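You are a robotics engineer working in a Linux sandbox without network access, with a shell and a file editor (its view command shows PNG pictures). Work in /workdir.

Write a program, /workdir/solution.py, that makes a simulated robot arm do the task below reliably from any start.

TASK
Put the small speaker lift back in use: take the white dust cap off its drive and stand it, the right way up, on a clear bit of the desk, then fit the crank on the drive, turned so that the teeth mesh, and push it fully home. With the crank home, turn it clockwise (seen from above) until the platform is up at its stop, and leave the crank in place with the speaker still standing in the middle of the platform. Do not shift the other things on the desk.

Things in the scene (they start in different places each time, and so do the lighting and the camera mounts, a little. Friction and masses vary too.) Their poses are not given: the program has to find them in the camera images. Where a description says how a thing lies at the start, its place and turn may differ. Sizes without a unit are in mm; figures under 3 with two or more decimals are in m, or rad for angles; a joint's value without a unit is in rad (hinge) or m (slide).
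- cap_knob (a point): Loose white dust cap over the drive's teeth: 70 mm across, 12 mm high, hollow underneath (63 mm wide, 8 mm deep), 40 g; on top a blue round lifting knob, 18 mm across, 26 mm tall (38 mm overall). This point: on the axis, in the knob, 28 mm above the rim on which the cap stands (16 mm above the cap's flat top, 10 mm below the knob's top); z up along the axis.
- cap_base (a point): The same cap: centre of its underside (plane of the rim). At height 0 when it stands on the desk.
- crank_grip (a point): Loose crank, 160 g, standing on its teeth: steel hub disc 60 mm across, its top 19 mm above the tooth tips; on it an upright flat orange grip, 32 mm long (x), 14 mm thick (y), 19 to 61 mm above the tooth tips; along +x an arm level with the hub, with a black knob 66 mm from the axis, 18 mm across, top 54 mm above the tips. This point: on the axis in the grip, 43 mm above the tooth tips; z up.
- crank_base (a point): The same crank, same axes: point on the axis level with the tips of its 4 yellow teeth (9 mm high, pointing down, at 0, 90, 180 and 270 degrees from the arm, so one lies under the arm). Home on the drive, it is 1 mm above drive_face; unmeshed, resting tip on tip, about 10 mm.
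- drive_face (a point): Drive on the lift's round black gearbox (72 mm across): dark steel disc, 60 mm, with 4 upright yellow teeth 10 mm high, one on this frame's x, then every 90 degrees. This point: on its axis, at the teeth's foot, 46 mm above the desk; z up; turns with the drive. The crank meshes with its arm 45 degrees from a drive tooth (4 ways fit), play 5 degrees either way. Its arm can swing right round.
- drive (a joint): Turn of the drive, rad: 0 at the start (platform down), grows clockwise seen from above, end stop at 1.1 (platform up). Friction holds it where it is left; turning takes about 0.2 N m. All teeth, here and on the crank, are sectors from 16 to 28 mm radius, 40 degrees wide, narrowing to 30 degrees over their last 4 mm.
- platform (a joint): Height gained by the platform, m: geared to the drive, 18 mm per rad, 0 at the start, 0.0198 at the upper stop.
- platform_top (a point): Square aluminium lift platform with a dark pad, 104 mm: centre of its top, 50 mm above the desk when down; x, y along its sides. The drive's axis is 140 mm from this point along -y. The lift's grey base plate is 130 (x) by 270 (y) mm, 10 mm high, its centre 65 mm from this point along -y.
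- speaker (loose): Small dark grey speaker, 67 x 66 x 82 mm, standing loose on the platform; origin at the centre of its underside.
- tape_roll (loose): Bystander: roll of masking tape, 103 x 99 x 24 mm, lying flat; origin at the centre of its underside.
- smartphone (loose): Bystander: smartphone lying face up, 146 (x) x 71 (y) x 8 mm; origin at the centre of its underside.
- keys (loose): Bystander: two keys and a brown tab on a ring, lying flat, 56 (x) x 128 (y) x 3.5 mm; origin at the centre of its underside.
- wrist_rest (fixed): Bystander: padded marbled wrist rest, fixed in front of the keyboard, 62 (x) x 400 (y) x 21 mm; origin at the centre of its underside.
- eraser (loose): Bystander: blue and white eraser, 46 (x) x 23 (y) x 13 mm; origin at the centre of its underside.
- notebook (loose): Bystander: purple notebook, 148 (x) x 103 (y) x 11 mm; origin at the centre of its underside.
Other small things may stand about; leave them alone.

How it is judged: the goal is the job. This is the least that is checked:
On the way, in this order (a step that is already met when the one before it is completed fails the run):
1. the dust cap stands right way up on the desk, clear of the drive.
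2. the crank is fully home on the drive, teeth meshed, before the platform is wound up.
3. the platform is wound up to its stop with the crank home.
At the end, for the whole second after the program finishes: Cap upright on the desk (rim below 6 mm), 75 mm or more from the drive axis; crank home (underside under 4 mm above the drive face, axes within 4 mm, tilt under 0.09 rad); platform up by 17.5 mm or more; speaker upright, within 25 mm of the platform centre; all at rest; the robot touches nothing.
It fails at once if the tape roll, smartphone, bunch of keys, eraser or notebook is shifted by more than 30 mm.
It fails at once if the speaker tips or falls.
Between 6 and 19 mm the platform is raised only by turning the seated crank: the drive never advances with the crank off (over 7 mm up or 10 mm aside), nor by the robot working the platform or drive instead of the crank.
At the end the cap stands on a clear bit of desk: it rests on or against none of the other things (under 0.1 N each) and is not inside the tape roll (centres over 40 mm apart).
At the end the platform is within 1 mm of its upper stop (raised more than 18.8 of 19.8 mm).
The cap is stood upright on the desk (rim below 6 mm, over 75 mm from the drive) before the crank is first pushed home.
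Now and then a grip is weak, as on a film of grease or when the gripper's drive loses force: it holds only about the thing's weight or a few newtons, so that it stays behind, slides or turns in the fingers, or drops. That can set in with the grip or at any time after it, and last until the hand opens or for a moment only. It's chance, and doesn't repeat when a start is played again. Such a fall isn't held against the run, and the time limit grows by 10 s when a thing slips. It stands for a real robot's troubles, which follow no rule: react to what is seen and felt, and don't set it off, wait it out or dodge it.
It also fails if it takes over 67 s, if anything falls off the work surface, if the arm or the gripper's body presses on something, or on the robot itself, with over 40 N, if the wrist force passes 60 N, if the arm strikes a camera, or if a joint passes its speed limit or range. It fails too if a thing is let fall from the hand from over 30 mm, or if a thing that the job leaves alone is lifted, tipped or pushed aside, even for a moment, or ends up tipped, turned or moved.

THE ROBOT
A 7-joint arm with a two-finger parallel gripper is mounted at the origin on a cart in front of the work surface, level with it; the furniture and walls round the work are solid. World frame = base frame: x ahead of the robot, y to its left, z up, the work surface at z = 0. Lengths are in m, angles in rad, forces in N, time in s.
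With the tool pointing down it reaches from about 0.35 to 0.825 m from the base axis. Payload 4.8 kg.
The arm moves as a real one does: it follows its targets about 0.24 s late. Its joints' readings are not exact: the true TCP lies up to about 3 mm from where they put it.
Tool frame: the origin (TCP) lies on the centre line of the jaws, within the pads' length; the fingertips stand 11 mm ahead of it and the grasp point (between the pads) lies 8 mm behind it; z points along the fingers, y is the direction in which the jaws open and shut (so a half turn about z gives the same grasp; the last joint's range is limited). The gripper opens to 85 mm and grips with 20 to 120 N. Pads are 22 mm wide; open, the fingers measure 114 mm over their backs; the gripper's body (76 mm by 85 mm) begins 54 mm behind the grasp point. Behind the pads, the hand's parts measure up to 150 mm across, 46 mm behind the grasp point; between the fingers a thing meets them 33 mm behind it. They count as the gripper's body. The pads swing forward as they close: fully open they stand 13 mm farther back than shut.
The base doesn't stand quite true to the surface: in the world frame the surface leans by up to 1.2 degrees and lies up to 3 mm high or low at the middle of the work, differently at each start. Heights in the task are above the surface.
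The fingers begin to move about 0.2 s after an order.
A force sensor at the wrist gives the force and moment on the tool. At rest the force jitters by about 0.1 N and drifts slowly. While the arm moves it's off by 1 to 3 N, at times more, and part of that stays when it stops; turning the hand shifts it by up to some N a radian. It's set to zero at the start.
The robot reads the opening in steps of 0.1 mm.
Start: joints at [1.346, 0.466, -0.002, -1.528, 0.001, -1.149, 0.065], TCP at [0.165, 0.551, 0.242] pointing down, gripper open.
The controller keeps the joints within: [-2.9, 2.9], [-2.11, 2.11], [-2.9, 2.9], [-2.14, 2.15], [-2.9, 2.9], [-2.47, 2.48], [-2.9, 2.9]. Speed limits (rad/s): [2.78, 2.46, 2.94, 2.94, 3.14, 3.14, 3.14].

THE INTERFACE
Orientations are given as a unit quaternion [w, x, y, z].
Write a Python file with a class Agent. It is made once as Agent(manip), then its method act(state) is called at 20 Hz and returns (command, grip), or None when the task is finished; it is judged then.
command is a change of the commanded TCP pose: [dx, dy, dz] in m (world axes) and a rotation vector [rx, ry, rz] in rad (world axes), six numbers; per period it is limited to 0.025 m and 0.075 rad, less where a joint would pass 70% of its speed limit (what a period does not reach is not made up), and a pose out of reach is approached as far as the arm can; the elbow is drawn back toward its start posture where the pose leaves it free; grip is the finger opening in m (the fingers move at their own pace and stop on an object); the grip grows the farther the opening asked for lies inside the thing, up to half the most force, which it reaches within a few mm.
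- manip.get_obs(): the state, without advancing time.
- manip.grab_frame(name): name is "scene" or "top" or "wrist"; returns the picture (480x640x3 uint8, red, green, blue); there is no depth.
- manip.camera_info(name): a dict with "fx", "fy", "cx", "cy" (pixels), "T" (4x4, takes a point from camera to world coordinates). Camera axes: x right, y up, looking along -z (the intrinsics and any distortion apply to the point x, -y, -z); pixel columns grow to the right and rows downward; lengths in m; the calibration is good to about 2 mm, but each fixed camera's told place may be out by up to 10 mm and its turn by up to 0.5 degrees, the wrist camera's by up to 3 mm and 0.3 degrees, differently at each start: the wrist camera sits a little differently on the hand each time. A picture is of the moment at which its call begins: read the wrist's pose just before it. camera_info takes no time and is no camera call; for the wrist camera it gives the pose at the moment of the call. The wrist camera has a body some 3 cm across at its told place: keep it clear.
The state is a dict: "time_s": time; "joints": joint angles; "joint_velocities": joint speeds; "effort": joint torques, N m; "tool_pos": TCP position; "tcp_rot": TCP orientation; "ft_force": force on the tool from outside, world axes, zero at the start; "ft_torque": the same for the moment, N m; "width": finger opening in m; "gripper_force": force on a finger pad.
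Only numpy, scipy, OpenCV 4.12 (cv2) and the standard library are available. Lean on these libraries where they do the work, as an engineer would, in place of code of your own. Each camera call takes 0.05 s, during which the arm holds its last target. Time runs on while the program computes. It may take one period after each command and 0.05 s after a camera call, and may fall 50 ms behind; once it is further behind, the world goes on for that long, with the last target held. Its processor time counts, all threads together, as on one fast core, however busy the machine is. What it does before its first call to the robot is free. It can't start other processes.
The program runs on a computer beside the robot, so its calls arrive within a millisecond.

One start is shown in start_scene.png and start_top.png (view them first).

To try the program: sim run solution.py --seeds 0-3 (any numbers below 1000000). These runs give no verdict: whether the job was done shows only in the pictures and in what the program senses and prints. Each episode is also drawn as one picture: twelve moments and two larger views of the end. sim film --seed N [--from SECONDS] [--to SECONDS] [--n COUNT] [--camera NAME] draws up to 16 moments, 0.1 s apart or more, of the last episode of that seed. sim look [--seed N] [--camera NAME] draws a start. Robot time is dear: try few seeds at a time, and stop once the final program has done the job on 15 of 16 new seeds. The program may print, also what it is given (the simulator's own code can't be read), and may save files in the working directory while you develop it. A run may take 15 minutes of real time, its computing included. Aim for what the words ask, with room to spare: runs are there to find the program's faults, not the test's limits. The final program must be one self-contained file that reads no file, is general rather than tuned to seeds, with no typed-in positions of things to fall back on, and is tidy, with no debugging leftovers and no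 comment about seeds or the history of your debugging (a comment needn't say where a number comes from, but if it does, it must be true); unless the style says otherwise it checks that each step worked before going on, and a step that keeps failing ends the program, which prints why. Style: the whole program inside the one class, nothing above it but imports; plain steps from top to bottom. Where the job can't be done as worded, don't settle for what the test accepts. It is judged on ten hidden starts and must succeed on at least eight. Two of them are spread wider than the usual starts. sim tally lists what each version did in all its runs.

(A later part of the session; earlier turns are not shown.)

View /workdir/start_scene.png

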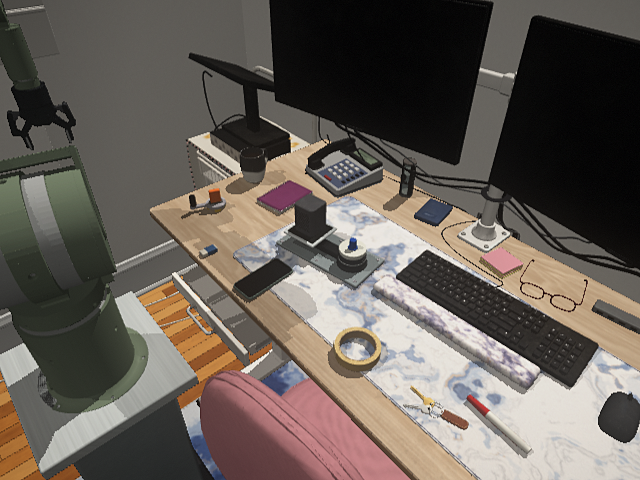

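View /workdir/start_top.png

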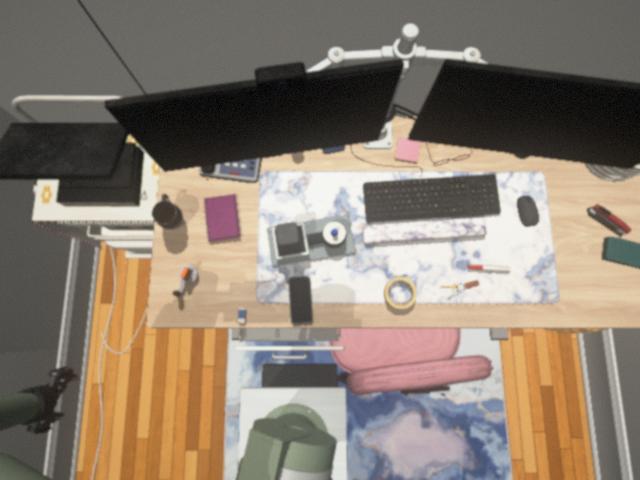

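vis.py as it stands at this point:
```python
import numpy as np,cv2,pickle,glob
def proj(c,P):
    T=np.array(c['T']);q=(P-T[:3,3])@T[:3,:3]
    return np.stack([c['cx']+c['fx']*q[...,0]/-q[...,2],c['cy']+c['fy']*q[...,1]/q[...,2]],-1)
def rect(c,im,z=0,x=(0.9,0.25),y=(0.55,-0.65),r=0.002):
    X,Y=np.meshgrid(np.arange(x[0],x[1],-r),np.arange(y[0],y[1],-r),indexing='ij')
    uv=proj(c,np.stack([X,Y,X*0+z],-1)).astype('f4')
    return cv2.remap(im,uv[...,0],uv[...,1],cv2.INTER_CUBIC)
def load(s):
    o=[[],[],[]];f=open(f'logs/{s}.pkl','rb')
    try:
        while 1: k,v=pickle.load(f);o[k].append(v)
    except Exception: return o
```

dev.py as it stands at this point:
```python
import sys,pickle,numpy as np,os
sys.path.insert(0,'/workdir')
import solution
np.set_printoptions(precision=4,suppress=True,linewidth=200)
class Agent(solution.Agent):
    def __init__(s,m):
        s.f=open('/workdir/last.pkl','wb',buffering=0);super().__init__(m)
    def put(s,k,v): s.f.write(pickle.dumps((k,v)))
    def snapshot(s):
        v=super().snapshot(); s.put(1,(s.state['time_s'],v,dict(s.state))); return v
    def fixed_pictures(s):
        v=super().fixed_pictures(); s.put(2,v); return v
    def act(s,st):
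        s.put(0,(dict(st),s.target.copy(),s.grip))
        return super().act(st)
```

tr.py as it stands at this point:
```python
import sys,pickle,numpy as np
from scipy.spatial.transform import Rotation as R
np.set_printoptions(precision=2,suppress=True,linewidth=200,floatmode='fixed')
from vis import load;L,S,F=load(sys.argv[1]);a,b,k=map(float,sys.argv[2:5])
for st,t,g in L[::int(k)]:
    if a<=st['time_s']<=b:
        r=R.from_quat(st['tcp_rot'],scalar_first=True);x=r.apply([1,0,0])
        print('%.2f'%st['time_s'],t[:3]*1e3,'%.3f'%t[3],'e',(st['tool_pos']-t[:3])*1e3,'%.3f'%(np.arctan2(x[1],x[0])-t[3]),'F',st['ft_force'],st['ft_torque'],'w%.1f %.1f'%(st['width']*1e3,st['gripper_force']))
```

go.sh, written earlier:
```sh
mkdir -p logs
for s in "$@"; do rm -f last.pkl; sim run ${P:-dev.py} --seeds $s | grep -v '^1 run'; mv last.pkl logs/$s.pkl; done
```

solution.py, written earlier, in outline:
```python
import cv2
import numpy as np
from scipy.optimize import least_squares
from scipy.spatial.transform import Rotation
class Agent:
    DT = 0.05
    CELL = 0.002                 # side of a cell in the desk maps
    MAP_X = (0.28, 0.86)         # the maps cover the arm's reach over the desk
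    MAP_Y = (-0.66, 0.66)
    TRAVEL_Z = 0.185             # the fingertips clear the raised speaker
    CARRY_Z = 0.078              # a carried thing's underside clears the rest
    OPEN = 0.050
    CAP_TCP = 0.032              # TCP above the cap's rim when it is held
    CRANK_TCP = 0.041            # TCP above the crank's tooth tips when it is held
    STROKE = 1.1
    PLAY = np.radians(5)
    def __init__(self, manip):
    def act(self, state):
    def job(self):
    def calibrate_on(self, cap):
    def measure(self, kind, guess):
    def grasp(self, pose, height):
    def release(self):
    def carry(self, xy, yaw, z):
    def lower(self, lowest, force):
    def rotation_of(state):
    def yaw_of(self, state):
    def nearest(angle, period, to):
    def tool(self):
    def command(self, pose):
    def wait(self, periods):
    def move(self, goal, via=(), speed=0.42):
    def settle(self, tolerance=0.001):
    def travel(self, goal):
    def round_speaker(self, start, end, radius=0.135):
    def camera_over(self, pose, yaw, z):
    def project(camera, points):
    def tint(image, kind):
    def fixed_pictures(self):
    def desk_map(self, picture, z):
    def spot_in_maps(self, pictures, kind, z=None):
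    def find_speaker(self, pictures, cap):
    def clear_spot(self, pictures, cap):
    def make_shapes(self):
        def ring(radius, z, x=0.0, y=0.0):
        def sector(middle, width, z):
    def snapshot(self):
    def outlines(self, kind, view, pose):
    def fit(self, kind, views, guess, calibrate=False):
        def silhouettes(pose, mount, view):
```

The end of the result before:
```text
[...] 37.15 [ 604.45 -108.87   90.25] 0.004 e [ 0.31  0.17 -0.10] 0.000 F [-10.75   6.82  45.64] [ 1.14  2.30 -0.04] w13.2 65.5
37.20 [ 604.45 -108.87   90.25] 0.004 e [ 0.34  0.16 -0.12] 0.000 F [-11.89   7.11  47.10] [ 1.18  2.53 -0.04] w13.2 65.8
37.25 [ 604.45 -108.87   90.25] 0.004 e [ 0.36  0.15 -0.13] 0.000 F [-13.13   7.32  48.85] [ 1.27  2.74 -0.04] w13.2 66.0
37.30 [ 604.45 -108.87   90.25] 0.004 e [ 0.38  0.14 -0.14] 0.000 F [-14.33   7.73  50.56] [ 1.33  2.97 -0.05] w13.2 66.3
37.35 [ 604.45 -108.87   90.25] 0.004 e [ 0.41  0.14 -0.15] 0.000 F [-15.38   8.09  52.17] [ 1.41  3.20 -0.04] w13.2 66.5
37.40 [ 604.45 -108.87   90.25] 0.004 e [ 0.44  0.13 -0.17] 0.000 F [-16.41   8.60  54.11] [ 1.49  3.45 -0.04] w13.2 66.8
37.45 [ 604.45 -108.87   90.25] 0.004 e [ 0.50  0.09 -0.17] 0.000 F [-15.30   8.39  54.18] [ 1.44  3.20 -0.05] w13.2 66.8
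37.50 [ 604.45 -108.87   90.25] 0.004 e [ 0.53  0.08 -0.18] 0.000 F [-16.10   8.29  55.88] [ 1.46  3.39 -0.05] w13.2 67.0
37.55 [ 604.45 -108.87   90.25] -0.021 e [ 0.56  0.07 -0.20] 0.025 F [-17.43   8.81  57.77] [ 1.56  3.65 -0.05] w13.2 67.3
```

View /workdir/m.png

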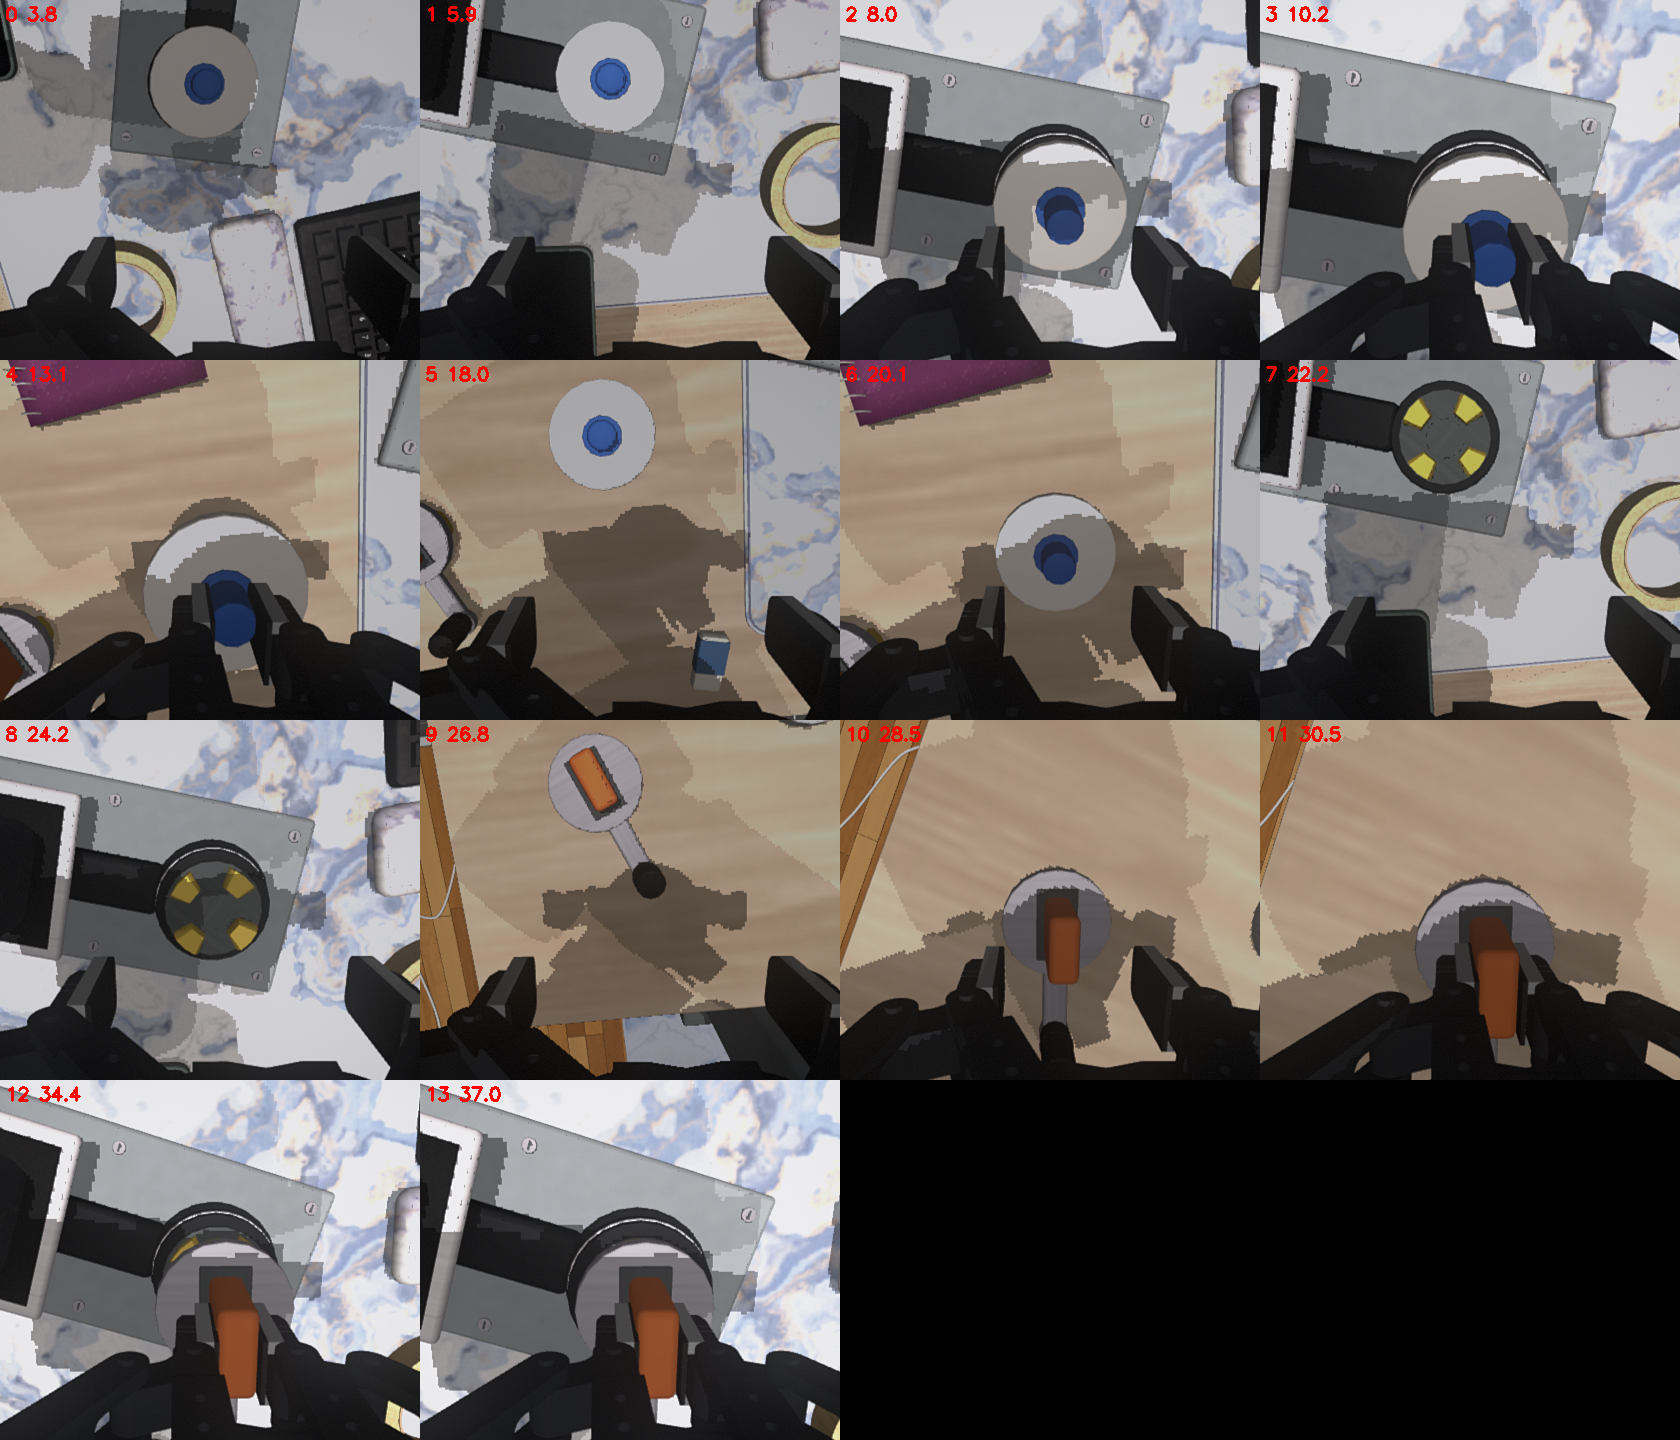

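```bash
cd /workdir; cat > t4.py <<'E'
from vis import *
import solution,sys
L,S,F=load(sys.argv[1]);o=[];o2=[]
for a in sys.argv[2:]:
    i,k=a.split(':');im=S[int(i)][1][1];t=solution.Agent.tint(im,k)
    m=(t>{'cap':.38,'crank':.33,'drive':.35}[k]).astype('u1')
    ys,xs=np.nonzero(cv2.erode(m,np.ones((7,7)))[60:400,250:450]);v,u=int(np.median(ys))+60,int(np.median(xs))+250
    c=lambda x:cv2.resize(x[v-75:v+75,u-75:u+75],None,fx=3,fy=3,interpolation=0)
    x=c(np.clip(im*1.6,0,255).astype('u1'));cv2.drawContours(x,cv2.findContours(c(m),0,1)[0],-1,(0,255,0));o.append(x[...,::-1])
    o2.append(cv2.applyColorMap(c(np.clip(t*400,0,255).astype('u1')),cv2.COLORMAP_JET))
cv2.imwrite('m.png',np.vstack([np.hstack(o),np.hstack(o2)]))
E
python3 t4.py 4 8:drive 9:crank 10:crank 12:crank
cat > ex1.py <<'E'
import sys;sys.path.insert(0,'/workdir')
import dev,numpy as np
class Agent(dev.Agent):
    def grasp(s,pose,h):
        yield from super().grasp(pose,h)
        if h==s.CAP_TCP: return
        w=s.state['width']
        for d in (-.004,-.002,-.001,-.0005,0,.0003,.0006,.001,-.014):
            s.grip=max(0,w+d); yield from s.wait(8); print(d,s.state['width'],s.state['gripper_force'])
    def lower(s,lowest,force):
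        yield from s.wait(6)
        zero=np.array(s.state['ft_force']);print('lower',s.state['time_s'])
        while s.target[2]>lowest:
            if s.state['ft_force'][2]-zero[2]>2:
                print('hit',s.state['time_s'])
                yield s.command(np.r_[s.target[:2],s.tool()[2]+.001,s.target[3]])
                yield from s.wait(6)
                return True
            yield s.command(s.target-[0,0,.0003,0])
E
P=ex1.py bash go.sh 11
```

View /workdir/m.png

```text
seed 11: ran (52.49 s, 0.14 s of it while the program computed)
  peaks (forces smoothed over 0.04 s; joint_speed as a share of its limit): {'wrist_N': 55.93, 'joint_speed': 0.41}
  printed:
    [ 0.626 -0.06   0.048  0.   ] [array([ 0.5  , -0.248,  0.   ,  0.   ]), array([ 0.388, -0.534,  0.   ,  0.   ]), array([0.28 , 0.278, 0.   , 0.   ])] [0.464 0.18 ] [0.6762 0.0707]
       fit cap 1 [ 0.6409 -0.0639  0.0434 -3.0178 -0.1324 -0.      0.    ] rms 0.25 25 3.6917
       fit cap 1 [ 0.6378 -0.0623  0.0421  0.1908 -0.0451  0.      0.    ] rms 0.18 25 5.8417
    unsettled [ 0.0003  0.0004  0.0008 -0.    ]
       fit cap 3 [ 0.6401 -0.0615  0.0446  0.2339 -0.3717  0.0022 -0.0011] rms 0.34 25 7.8917
    cap [ 0.6401 -0.0615  0.0446  0.2339] [ 0.0022 -0.0011]
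    lower 13.8417
    hit 16.9417
    cap down [ 0.4636  0.1802 -0.0043 -0.0997]
       fit cap 1 [ 0.463   0.1798 -0.0053 -2.553  -0.4906  0.0022 -0.0011] rms 0.26 25 19.5417
    unsettled [ 0.      0.0006  0.0006 -0.0002]
       fit cap 2 [ 0.4629  0.1799 -0.0096  2.6027 -0.3337  0.0022 -0.0011] rms 0.36 25 21.5917
    cap [ 0.4629  0.1799 -0.0096  2.6027]
       fit drive 1 [ 0.6402 -0.0618  0.0445  0.6813 -0.9652  0.0022 -0.0011] rms 0.52 10 23.5417
    unsettled [ 0.0024  0.0003  0.0019 -0.0001]
       fit drive 2 [ 0.6402 -0.0618  0.0448  0.6814 -0.8508  0.0022 -0.0011] rms 0.53 9 25.5417
    drive [ 0.6402 -0.0618  0.0448  0.6814]
       fit crank 1 [ 0.5155 -0.2511 -0.0078 -0.2473 -0.4841  0.0022 -0.0011] rms 0.21 14 27.4417
    unsettled [ 0.0017 -0.0002  0.001   0.0001]
       fit crank 2 [ 0.5154 -0.2511 -0.0049 -0.251  -0.6298  0.0022 -0.0011] rms 0.44 9 29.4917
    crank [ 0.5154 -0.2511 -0.0049 -0.251 ]
    -0.004 0.013289 58.89953970909119
    -0.002 0.013289 58.87472927570343
    -0.001 0.013289 58.87930870056152
    -0.0005 0.013289 58.87584865093231
    0 0.013426 42.090380787849426
    0.0003 0.0137 24.966385066509247
    0.0006 0.013974 7.4147699028253555
    0.001 0.014248 0.12307648546993732
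    -0.014 0.013289 58.39040994644165
    lower 39.4417
    hit 42.6417
    crank down [ 0.6403 -0.0614  0.0425 -0.1039]
    turned 1.172889536107045
       fit crank 1 [ 0.6403 -0.061   0.0401 -1.252  -0.528   0.0022 -0.0011] rms 0.18 11 49.1417
    unsettled [0.0021 0.0003 0.0017 0.0001]
       fit crank 2 [ 0.6404 -0.061   0.0416 -1.246  -0.4909  0.0022 -0.0011] rms 0.45 10 51.1417
    crank [ 0.6404 -0.061   0.0416 -1.246 ] [ 0.0002  0.0008 -0.0032 -1.9274] -0.10402248912347423
seed 11 drawn, picture: /workdir/pics/film_30_11.png
```

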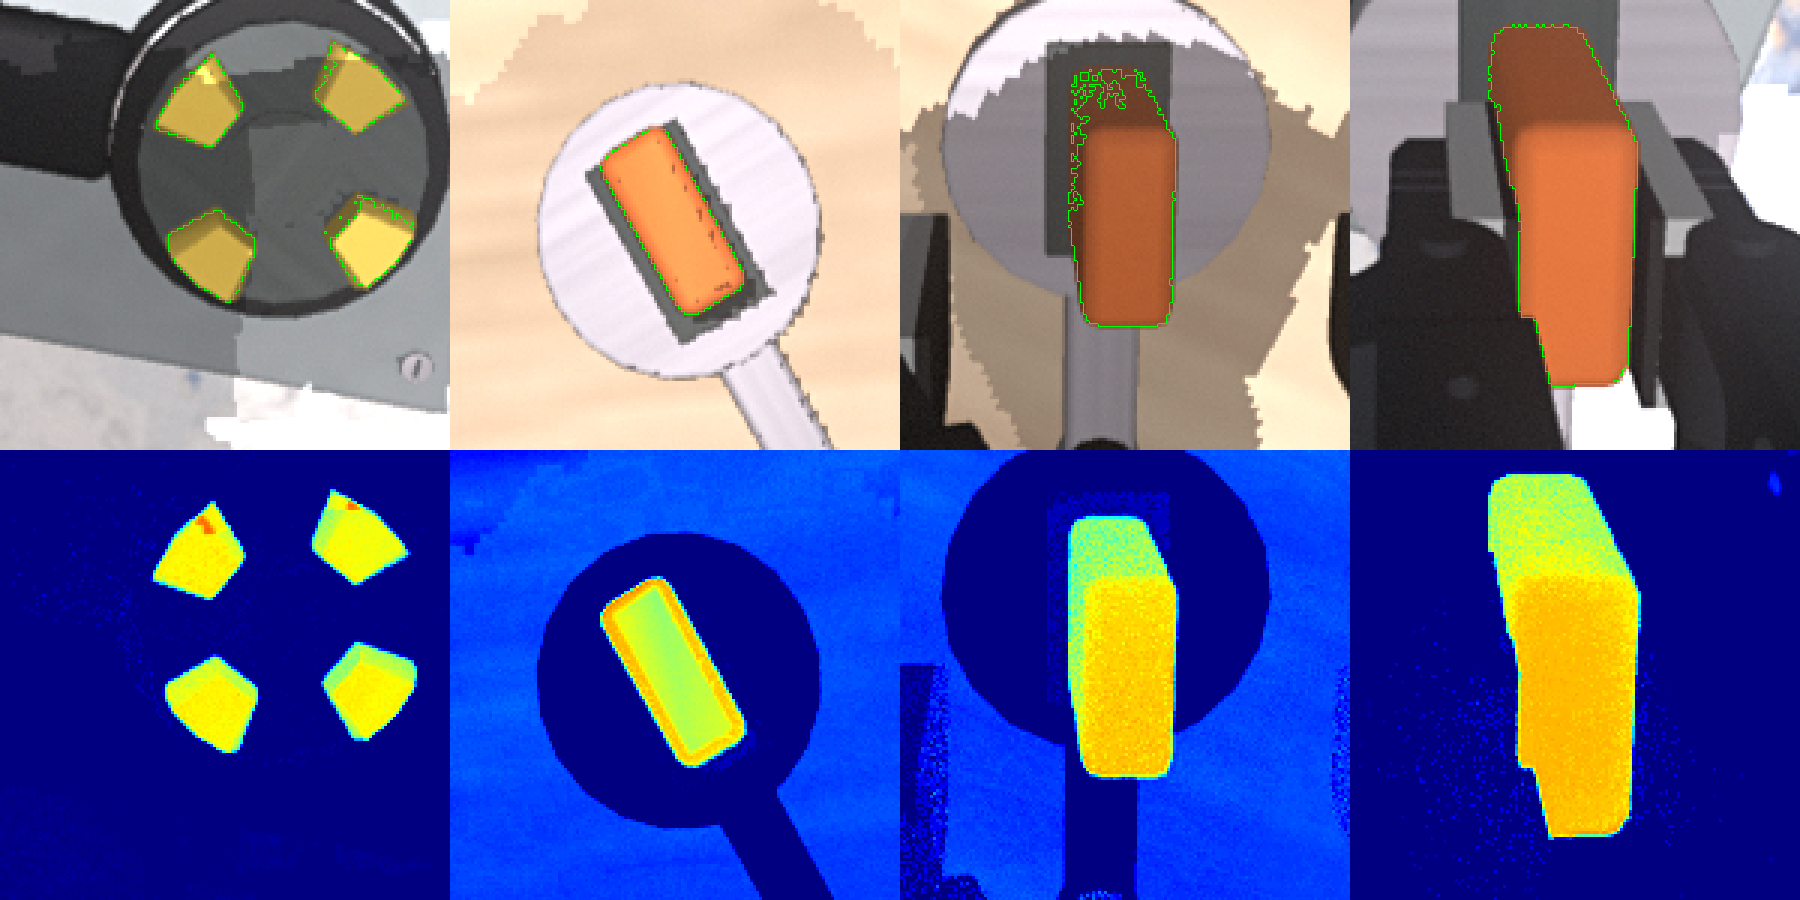

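```bash
cd /workdir; python3 tr.py 11 16.8 17.6 1; echo; python3 tr.py 11 42.3 48 1
```

```text
16.84 [464.00 180.00  26.60] -0.100 e [-0.41  0.13  1.84] -0.000 F [-0.50  0.38 -0.09] [-0.00 -0.00  0.01] w15.2 58.5
16.89 [464.00 180.00  26.30] -0.100 e [-0.40  0.14  1.85] -0.000 F [-0.30  0.54 -0.11] [-0.00 -0.01  0.01] w15.2 58.5
16.94 [464.00 180.00  26.00] -0.100 e [-0.34  0.17  1.88] -0.000 F [-0.11  1.68  4.42] [ 0.15 -0.00 -0.01] w15.2 59.1
16.99 [464.00 180.00  28.88] -0.100 e [-0.32  0.18 -1.17] 0.000 F [-2.27  2.43 24.96] [0.31 0.39 0.01] w15.2 61.0
17.04 [464.00 180.00  28.88] -0.100 e [-0.31  0.16 -1.22] 0.000 F [-2.75  3.86 27.77] [ 0.60  0.45 -0.00] w15.2 61.5
17.09 [464.00 180.00  28.88] -0.100 e [-0.32  0.16 -1.20] 0.000 F [-1.37  3.90 25.47] [ 0.58  0.20 -0.00] w15.2 61.3
17.14 [464.00 180.00  28.88] -0.100 e [-0.33  0.16 -1.18] 0.000 F [-0.53  4.08 23.07] [ 0.66  0.03 -0.00] w15.2 61.1
17.19 [464.00 180.00  28.88] -0.100 e [-0.34  0.16 -1.17] 0.000 F [ 0.50  4.06 20.93] [ 0.67 -0.16 -0.00] w15.2 60.9
17.24 [464.00 180.00  28.88] -0.100 e [-0.36  0.16 -1.16] 0.000 F [ 1.29  4.43 19.36] [ 0.71 -0.31 -0.00] w15.2 60.7
17.29 [464.00 180.00  28.88] -0.100 e [-0.36  0.16 -1.14] 0.000 F [ 1.92  4.38 17.77] [ 0.74 -0.44 -0.01] w15.2 60.5
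17.34 [464.00 180.00  28.88] -0.100 e [-0.37  0.15 -1.14] 0.000 F [ 2.55  4.66 16.51] [ 0.76 -0.55 -0.00] w15.2 60.4
17.39 [464.00 180.00  28.88] -0.100 e [-0.38  0.13 -1.13] 0.000 F [ 2.15  3.95 15.76] [ 0.66 -0.47 -0.00] w15.2 60.3
17.44 [464.00 180.00  28.88] -0.100 e [-0.41  0.10 -1.12] 0.000 F [ 1.89  3.87 15.02] [ 0.64 -0.44  0.01] w15.2 60.2
17.49 [464.00 180.00  28.88] -0.100 e [-0.42  0.09 -1.12] 0.000 F [ 1.86  3.78 14.30] [ 0.60 -0.42  0.01] w15.2 60.1
17.54 [464.00 180.00  28.88] -0.100 e [-0.53  0.00 -1.16] 0.000 F [0.17 0.25 0.50] [ 0.01 -0.01  0.00] w21.1 0.0
17.59 [464.00 180.00  28.88] -0.100 e [-0.55 -0.05 -1.17] -0.000 F [-0.02  0.31  0.35] [ 0.01 -0.01  0.00] w28.5 0.0

42.34 [640.18 -61.79  83.40] -0.104 e [0.15 0.41 2.05] 0.000 F [-0.50  0.13 -0.96] [-0.01 -0.01  0.00] w13.3 58.4
42.39 [640.18 -61.79  83.10] -0.104 e [0.14 0.40 2.05] 0.000 F [-0.41  0.16 -1.03] [ 0.01 -0.01  0.00] w13.3 58.4
42.44 [640.18 -61.79  82.80] -0.104 e [0.14 0.41 2.05] 0.000 F [-0.16  0.17 -1.08] [-0.00 -0.02  0.01] w13.3 58.4
42.49 [640.18 -61.79  82.50] -0.104 e [0.15 0.41 2.05] 0.000 F [-0.21  0.21 -1.08] [-0.00 -0.02  0.00] w13.3 58.4
42.54 [640.18 -61.79  82.20] -0.104 e [0.14 0.40 2.05] 0.000 F [-0.31  0.07 -1.37] [ 0.01 -0.01  0.00] w13.3 58.4
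42.59 [640.18 -61.79  81.90] -0.104 e [0.14 0.41 2.04] 0.000 F [-0.43 -0.00 -1.09] [-0.00 -0.01 -0.00] w13.3 58.4
42.64 [640.18 -61.79  81.60] -0.104 e [0.15 0.41 2.05] -0.000 F [-0.36  0.39  1.53] [-0.01  0.01 -0.00] w13.3 58.7
42.69 [640.18 -61.79  84.65] -0.104 e [ 0.18  0.40 -1.14] 0.000 F [-2.23  2.18 14.25] [0.22 0.36 0.01] w13.3 60.5
42.74 [640.18 -61.79  84.65] -0.104 e [ 0.18  0.38 -1.17] 0.000 F [-2.11  2.52 17.06] [0.29 0.36 0.01] w13.3 60.9
42.79 [640.18 -61.79  84.65] -0.104 e [ 0.18  0.40 -1.16] 0.000 F [-1.90  2.20 16.52] [0.25 0.33 0.01] w13.3 60.9
42.84 [640.18 -61.79  84.65] -0.104 e [ 0.17  0.40 -1.16] 0.000 F [-1.63  2.07 16.17] [ 0.21  0.29 -0.00] w13.3 60.9
42.89 [640.18 -61.79  84.65] -0.104 e [ 0.17  0.40 -1.15] 0.000 F [-1.63  2.11 16.07] [ 0.23  0.27 -0.01] w13.3 60.9
42.94 [640.18 -61.79  84.65] -0.104 e [ 0.17  0.40 -1.15] 0.000 F [-1.59  1.97 16.00] [0.24 0.24 0.00] w13.3 60.9
42.99 [640.18 -61.79  84.65] -0.104 e [ 0.17  0.40 -1.15] 0.000 F [-1.53  2.13 15.64] [0.25 0.24 0.00] w13.3 60.9
43.09 [640.18 -61.79  84.65] -0.104 e [ 0.16  0.41 -1.15] 0.000 F [-1.29  2.16 15.21] [ 0.27  0.20 -0.01] w13.3 60.9
43.14 [640.18 -61.79  84.65] -0.104 e [ 0.16  0.40 -1.15] 0.000 F [-1.29  2.18 15.00] [ 0.26  0.19 -0.00] w13.3 60.9
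43.19 [640.18 -61.79  84.65] -0.104 e [ 0.16  0.40 -1.15] 0.000 F [-1.20  2.18 14.88] [ 0.26  0.17 -0.01] w13.3 60.9
43.24 [640.18 -61.79  84.65] -0.104 e [ 0.16  0.40 -1.14] 0.000 F [-1.10  2.20 14.68] [ 0.27  0.16 -0.01] w13.3 60.9
43.29 [640.18 -61.79  84.65] -0.104 e [ 0.16  0.40 -1.14] 0.000 F [-1.05  2.24 14.48] [0.28 0.14 0.00] w13.3 60.9
43.34 [640.18 -61.79  84.65] -0.104 e [ 0.16  0.40 -1.14] 0.000 F [-0.88  2.27 14.24] [0.29 0.13 0.00] w13.3 60.8
43.39 [640.18 -61.79  84.65] -0.104 e [ 0.15  0.40 -1.14] 0.000 F [-0.78  2.16 14.08] [ 0.29  0.10 -0.01] w13.3 60.8
43.44 [640.18 -61.79  84.65] -0.104 e [ 0.15  0.40 -1.14] 0.000 F [-0.76  2.28 13.85] [ 0.29  0.09 -0.01] w13.3 60.8
43.49 [640.18 -61.79  84.65] -0.129 e [ 0.15  0.40 -1.14] 0.025 F [-0.59  2.25 13.58] [ 0.30  0.07 -0.02] w13.3 60.7
43.54 [640.18 -61.79  84.65] -0.154 e [ 0.14  0.41 -1.14] 0.050 F [ 0.01  1.60 12.79] [ 0.17 -0.04  0.00] w13.3 60.6
43.59 [640.18 -61.79  84.65] -0.179 e [ 0.02  0.46 -1.11] 0.073 F [ 2.42 -0.65  9.92] [-0.26 -0.58  0.05] w13.3 60.1
43.64 [640.18 -61.79  84.65] -0.204 e [-0.33  0.43 -1.06] 0.086 F [ 0.99 -0.17  5.21] [-0.11 -0.35  0.05] w13.3 59.5
43.69 [640.18 -61.79  84.65] -0.229 e [-0.83  0.43 -0.98] 0.096 F [-0.53 -0.21 -0.24] [-0.03 -0.06  0.02] w13.3 58.5
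43.74 [640.18 -61.79  84.65] -0.254 e [-1.28  0.40 -0.88] 0.102 F [ 6.94 -1.87 -1.14] [-0.47 -1.77  0.15] w13.3 58.4
43.79 [640.18 -61.79  84.65] -0.279 e [-1.92  0.12 -0.94] 0.109 F [10.78 -3.16  0.35] [-0.74 -2.54  0.23] w13.3 58.6
43.84 [640.18 -61.79  84.65] -0.304 e [-2.50 -0.07 -1.09] 0.112 F [14.79 -1.97  8.18] [-0.48 -3.29  0.21] w13.3 59.8
43.89 [640.18 -61.79  84.65] -0.329 e [-2.50 -0.04 -1.05] 0.114 F [12.80 -2.07  4.13] [-0.61 -2.90  0.20] w13.3 59.5
43.94 [640.18 -61.79  84.65] -0.354 e [-2.36  0.01 -1.03] 0.116 F [ 9.15 -3.12  2.30] [-0.73 -2.08  0.20] w13.3 59.0
43.99 [640.18 -61.79  84.65] -0.379 e [-2.29 -0.01 -1.11] 0.117 F [ 7.68 -1.62  8.41] [-0.41 -1.87  0.21] w13.3 59.7
44.04 [640.18 -61.79  84.65] -0.404 e [-2.18  0.01 -1.16] 0.117 F [ 4.89  0.06 14.37] [-0.21 -1.14  0.21] w13.3 60.6
44.09 [640.18 -61.79  84.65] -0.429 e [-2.06  0.02 -1.17] 0.118 F [ 2.66  0.23 16.67] [-0.13 -0.60  0.21] w13.3 60.9
44.14 [640.18 -61.79  84.65] -0.454 e [-1.98  0.04 -1.17] 0.118 F [ 1.26  0.64 16.53] [-0.04 -0.35  0.21] w13.3 61.0
44.19 [640.18 -61.79  84.65] -0.479 e [-1.91  0.06 -1.18] 0.118 F [ 0.13  0.31 17.49] [-0.00 -0.18  0.20] w13.3 61.1
44.24 [640.18 -61.79  84.65] -0.504 e [-1.94  0.10 -1.16] 0.118 F [ 2.88  0.55 15.93] [ 0.07 -0.71  0.20] w13.3 61.0
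44.29 [640.18 -61.79  84.65] -0.529 e [-1.91  0.15 -1.15] 0.119 F [ 2.04  0.45 15.11] [ 0.00 -0.54  0.20] w13.3 60.9
44.34 [640.18 -61.79  84.65] -0.554 e [-1.90  0.19 -1.16] 0.119 F [ 1.74  1.07 15.78] [ 0.10 -0.56  0.21] w13.3 60.9
44.39 [640.18 -61.79  84.65] -0.579 e [-1.89  0.24 -1.17] 0.119 F [ 2.26  1.38 16.48] [ 0.19 -0.54  0.21] w13.3 61.1
44.44 [640.18 -61.79  84.65] -0.604 e [-1.88  0.29 -1.17] 0.119 F [ 1.79  1.85 16.29] [ 0.25 -0.52  0.21] w13.3 61.1
44.49 [640.18 -61.79  84.65] -0.629 e [-1.87  0.33 -1.17] 0.119 F [ 1.51  1.61 16.36] [ 0.31 -0.52  0.22] w13.3 61.1
44.54 [640.18 -61.79  84.65] -0.654 e [-1.86  0.38 -1.17] 0.119 F [ 1.68  2.58 16.54] [ 0.36 -0.53  0.22] w13.3 61.1
44.59 [640.18 -61.79  84.65] -0.679 e [-1.84  0.41 -1.16] 0.119 F [ 1.70  2.07 17.07] [ 0.35 -0.56  0.22] w13.3 61.1
44.64 [640.18 -61.79  84.65] -0.704 e [-1.82  0.43 -1.16] 0.119 F [ 1.85  2.78 16.83] [ 0.44 -0.57  0.21] w13.3 61.0
44.69 [640.18 -61.79  84.65] -0.729 e [-1.80  0.48 -1.16] 0.119 F [ 1.97  2.81 16.26] [ 0.48 -0.59  0.21] w13.3 61.1
44.74 [640.18 -61.79  84.65] -0.754 e [-1.78  0.51 -1.16] 0.119 F [ 2.52  3.72 16.28] [ 0.54 -0.59  0.21] w13.3 61.1
44.79 [640.18 -61.79  84.65] -0.779 e [-1.77  0.56 -1.16] 0.119 F [ 2.67  3.72 16.52] [ 0.59 -0.61  0.21] w13.3 61.1
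44.84 [640.18 -61.79  84.65] -0.804 e [-1.76  0.60 -1.16] 0.119 F [ 2.13  3.43 16.46] [ 0.63 -0.62  0.22] w13.3 61.1
44.89 [640.18 -61.79  84.65] -0.829 e [-1.73  0.63 -1.15] 0.119 F [ 2.94  3.34 15.86] [ 0.64 -0.64  0.22] w13.3 61.0
44.94 [640.18 -61.79  84.65] -0.854 e [-1.71  0.65 -1.15] 0.119 F [ 2.68  3.76 16.07] [ 0.71 -0.68  0.22] w13.3 61.0
44.99 [640.18 -61.79  84.65] -0.879 e [-1.68  0.68 -1.15] 0.119 F [ 2.64  3.87 16.26] [ 0.75 -0.70  0.22] w13.3 61.0
45.04 [640.18 -61.79  84.65] -0.904 e [-1.67  0.73 -1.15] 0.119 F [ 2.90  4.30 16.28] [ 0.79 -0.71  0.22] w13.3 61.0
45.09 [640.18 -61.79  84.65] -0.929 e [-1.65  0.77 -1.15] 0.119 F [ 3.12  5.19 16.63] [ 0.83 -0.72  0.22] w13.3 61.0
45.14 [640.18 -61.79  84.65] -0.954 e [-1.62  0.79 -1.15] 0.119 F [ 3.18  4.53 16.46] [ 0.79 -0.77  0.22] w13.3 61.0
45.19 [640.18 -61.79  84.65] -0.979 e [-1.59  0.80 -1.14] 0.119 F [ 3.08  4.60 16.11] [ 0.88 -0.80  0.22] w13.3 61.0
45.24 [640.18 -61.79  84.65] -1.004 e [-1.56  0.84 -1.14] 0.119 F [ 3.17  4.79 16.09] [ 0.89 -0.83  0.21] w13.3 61.0
45.29 [640.18 -61.79  84.65] -1.029 e [-1.55  0.86 -1.15] 0.119 F [ 3.44  5.24 16.47] [ 0.93 -0.84  0.22] w13.3 61.0
45.34 [640.18 -61.79  84.65] -1.054 e [-1.52  0.89 -1.14] 0.119 F [ 3.42  5.04 15.99] [ 0.97 -0.87  0.22] w13.3 61.0
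45.39 [640.18 -61.79  84.65] -1.079 e [-1.48  0.92 -1.14] 0.119 F [ 3.64  5.56 16.25] [ 0.99 -0.90  0.23] w13.3 60.9
45.44 [640.18 -61.79  84.65] -1.104 e [-1.46  0.94 -1.14] 0.119 F [ 3.40  5.57 16.58] [ 1.01 -0.93  0.22] w13.3 60.9
45.49 [640.18 -61.79  84.65] -1.114 e [-1.43  0.96 -1.14] 0.104 F [ 3.86  5.60 15.83] [ 1.03 -0.97  0.22] w13.3 60.9
45.54 [640.18 -61.79  84.65] -1.124 e [-1.40  0.98 -1.14] 0.090 F [ 4.33  5.40 16.27] [ 1.08 -0.98  0.22] w13.3 60.9
45.59 [640.18 -61.79  84.65] -1.134 e [-1.37  0.98 -1.15] 0.078 F [ 4.04  6.13 17.54] [ 1.19 -0.96  0.22] w13.3 61.2
45.64 [640.18 -61.79  84.65] -1.144 e [-1.34  1.00 -1.16] 0.069 F [ 3.64  6.69 18.98] [ 1.26 -0.90  0.22] w13.3 61.4
45.69 [640.18 -61.79  84.65] -1.154 e [-1.32  1.03 -1.17] 0.063 F [ 3.14  6.41 19.57] [ 1.21 -0.86  0.21] w13.3 61.4
45.74 [640.18 -61.79  84.65] -1.164 e [-1.30  1.06 -1.15] 0.059 F [ 3.29  5.98 18.55] [ 1.17 -0.86  0.21] w13.3 61.3
45.79 [640.18 -61.79  84.65] -1.174 e [-1.30  1.07 -1.16] 0.056 F [ 3.37  6.33 18.17] [ 1.23 -0.95  0.22] w13.3 61.3
45.84 [640.18 -61.79  84.65] -1.184 e [-1.29  1.07 -1.16] 0.054 F [ 4.16  6.91 17.77] [ 1.31 -1.01  0.22] w13.3 61.3
45.89 [640.18 -61.79  84.65] -1.194 e [-1.29  1.07 -1.15] 0.052 F [ 4.19  7.30 18.12] [ 1.38 -1.08  0.21] w13.3 61.3
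45.94 [640.18 -61.79  84.65] -1.204 e [-1.28  1.06 -1.15] 0.051 F [ 5.00  6.25 17.76] [ 1.23 -1.23  0.22] w13.3 61.2
45.99 [640.18 -61.79  84.65] -1.214 e [-1.27  1.07 -1.15] 0.050 F [ 5.61  6.81 17.48] [ 1.25 -1.30  0.22] w13.3 61.2
46.04 [640.18 -61.79  84.65] -1.224 e [-1.26  1.07 -1.15] 0.049 F [ 5.87  7.03 17.32] [ 1.31 -1.36  0.22] w13.3 61.1
46.09 [640.18 -61.79  84.65] -1.234 e [-1.26  1.08 -1.15] 0.049 F [ 6.00  7.26 17.37] [ 1.34 -1.42  0.21] w13.3 61.1
46.14 [640.18 -61.79  84.65] -1.244 e [-1.26  1.08 -1.15] 0.048 F [ 6.36  6.92 17.56] [ 1.35 -1.49  0.21] w13.3 61.1
46.19 [640.18 -61.79  84.65] -1.254 e [-1.25  1.09 -1.15] 0.048 F [ 7.02  7.33 17.17] [ 1.39 -1.55  0.22] w13.3 61.1
46.24 [640.18 -61.79  84.65] -1.264 e [-1.25  1.09 -1.15] 0.047 F [ 6.76  7.16 17.29] [ 1.39 -1.61  0.22] w13.3 61.1
46.29 [640.18 -61.79  84.65] -1.274 e [-1.24  1.08 -1.14] 0.047 F [ 7.24  6.77 17.11] [ 1.39 -1.68  0.22] w13.3 61.0
46.34 [640.18 -61.79  84.65] -1.284 e [-1.24  1.08 -1.15] 0.046 F [ 7.29  7.08 17.16] [ 1.37 -1.73  0.22] w13.3 61.0
46.39 [640.18 -61.79  84.65] -1.294 e [-1.22  1.10 -1.15] 0.046 F [ 7.56  3.91 17.11] [ 0.75 -1.78  0.32] w13.3 61.2
46.44 [640.18 -61.79  84.65] -1.304 e [-1.15  1.23 -1.16] 0.046 F [ 9.00 -0.69 18.20] [-0.25 -2.08  0.45] w13.3 61.5
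46.49 [640.18 -61.79  84.65] -1.314 e [-1.10  1.29 -1.17] 0.047 F [11.11 -3.85 18.60] [-0.86 -2.43  0.63] w13.3 61.7
46.54 [640.18 -61.79  84.65] -1.324 e [-1.06  1.34 -1.17] 0.047 F [12.73 -6.86 19.11] [-1.44 -2.77  0.81] w13.3 62.2
46.59 [640.18 -61.79  84.65] -1.257 e [-1.01  1.34 -1.17] -0.030 F [14.27 -9.00 19.00] [-1.94 -3.11  0.98] w13.3 63.0
46.64 [640.18 -61.79  84.65] -1.257 e [-0.92  1.22 -1.17] -0.035 F [14.57 -8.30 19.23] [-1.73 -3.16  0.95] w13.3 62.9
46.69 [640.18 -61.79  84.65] -1.257 e [-0.71  1.18 -1.31] -0.032 F [ 6.20 -6.88 35.79] [-1.48 -1.48  0.86] w13.3 64.7
46.74 [640.18 -61.79  84.65] -1.257 e [-0.38  1.10 -1.48] -0.028 F [-6.10 -5.26 58.03] [-1.17  1.03  0.59] w13.3 67.4
46.79 [640.18 -61.79  84.65] -1.257 e [-0.11  1.04 -1.44] -0.022 F [-12.24  -5.18  54.67] [-1.17  2.19  0.24] w13.3 66.9
46.84 [640.18 -61.79  84.65] -1.257 e [ 0.19  1.06 -1.29] -0.017 F [-13.17  -7.12  36.13] [-1.57  2.40  0.12] w13.3 64.2
46.89 [640.18 -61.79  84.65] -1.257 e [ 0.65  1.11 -1.19] -0.013 F [-8.82 -8.52 23.27] [-1.79  1.54  0.13] w13.3 62.4
46.94 [640.18 -61.79  84.65] -1.257 e [ 0.68  1.10 -1.29] -0.011 F [-8.35 -7.38 34.67] [-1.60  1.42  0.03] w13.3 63.7
46.99 [640.18 -61.79  84.65] -1.257 e [ 0.67  1.06 -1.32] -0.009 F [-7.12 -6.16 38.50] [-1.33  1.18 -0.06] w13.3 64.4
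47.04 [640.18 -61.79  84.65] -1.257 e [ 0.67  1.10 -1.27] -0.008 F [-6.00 -7.39 32.74] [-1.55  0.93 -0.06] w13.3 63.6
47.09 [640.18 -61.79  84.65] -1.257 e [ 0.62  1.11 -1.25] -0.006 F [-3.17 -8.06 29.29] [-1.70  0.37 -0.06] w13.3 63.1
47.14 [640.18 -61.79  84.65] -1.257 e [ 0.57  1.13 -1.24] -0.005 F [-0.90 -8.39 28.31] [-1.77 -0.12 -0.06] w13.3 62.9
47.19 [640.18 -61.79  84.65] -1.257 e [ 0.55  1.13 -1.23] -0.003 F [ 0.40 -8.85 27.15] [-1.85 -0.33 -0.05] w13.3 62.7
47.24 [640.18 -61.79  84.65] -1.257 e [ 0.06  2.02 -1.82] -0.002 F [0.31 0.43 0.75] [-0.01 -0.01  0.00] w19.2 0.0
47.29 [640.18 -61.79  84.65] -1.257 e [-0.70  3.38 -2.77] -0.001 F [-0.51  1.06  0.16] [0.03 0.00 0.00] w26.6 0.0
47.34 [640.18 -61.79  84.65] -1.257 e [-1.30  3.78 -3.48] -0.001 F [-0.62  0.54  0.07] [ 0.01 -0.00  0.01] w34.0 0.0
47.39 [640.18 -61.79  84.65] -1.257 e [-1.55  3.45 -3.70] 0.001 F [-0.67  0.34  0.16] [0.00 0.00 0.00] w41.5 0.0
47.44 [640.18 -61.79  84.65] -1.257 e [-1.47  3.03 -3.44] 0.001 F [-0.59  0.74  0.19] [-0.00 -0.01  0.00] w48.8 0.0
47.49 [640.18 -61.79  84.65] -1.257 e [-1.19  2.56 -2.78] 0.001 F [-0.71  1.29  0.10] [ 0.00  0.00 -0.01] w50.0 0.0
47.54 [640.18 -61.79  84.65] -1.257 e [-0.81  1.99 -1.84] 0.001 F [-0.33  1.22  0.27] [-0.01  0.00  0.00] w50.0 0.0
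47.59 [640.18 -61.79  84.65] -1.257 e [-0.43  1.41 -0.82] 0.000 F [-0.25  0.78 -0.05] [-0.00 -0.00  0.01] w50.0 0.0
47.64 [640.18 -61.79  84.65] -1.257 e [-0.12  0.95  0.08] -0.000 F [-0.17  0.93 -0.04] [-0.01 -0.00  0.00] w50.0 0.0
47.69 [640.18 -61.79  84.65] -1.257 e [0.07 0.65 0.75] -0.000 F [-0.23  0.54  0.39] [-0.01 -0.01 -0.00] w50.0 0.0
47.74 [640.18 -61.79  86.93] -1.257 e [ 0.15  0.51 -1.15] -0.001 F [-0.15  0.66  0.28] [-0.00 -0.00  0.00] w50.0 0.0
47.79 [640.18 -61.79  93.44] -1.257 e [ 0.14  0.44 -7.50] -0.001 F [-0.15  0.65  0.04] [-0.01  0.00  0.00] w50.0 0.0
47.84 [640.18 -61.79 103.17] -1.257 e [  0.22   0.42 -17.05] -0.000 F [-0.30  0.79 -0.21] [0.00 0.01 0.01] w50.0 0.0
47.89 [640.18 -61.79 114.65] -1.257 e [  0.73   0.38 -27.75] -0.000 F [ 0.29  1.11 -0.59] [-0.00 -0.02  0.00] w50.0 0.0
47.94 [640.18 -61.79 126.13] -1.257 e [ -0.14   0.41 -37.30] -0.000 F [ 0.91  0.97 -0.86] [-0.00 -0.05  0.00] w50.0 0.0
47.99 [640.18 -61.79 135.86] -1.257 e [ -2.92   0.53 -43.39] -0.000 F [ 0.20  1.56 -0.96] [-0.00 -0.01  0.00] w50.0 0.0
```

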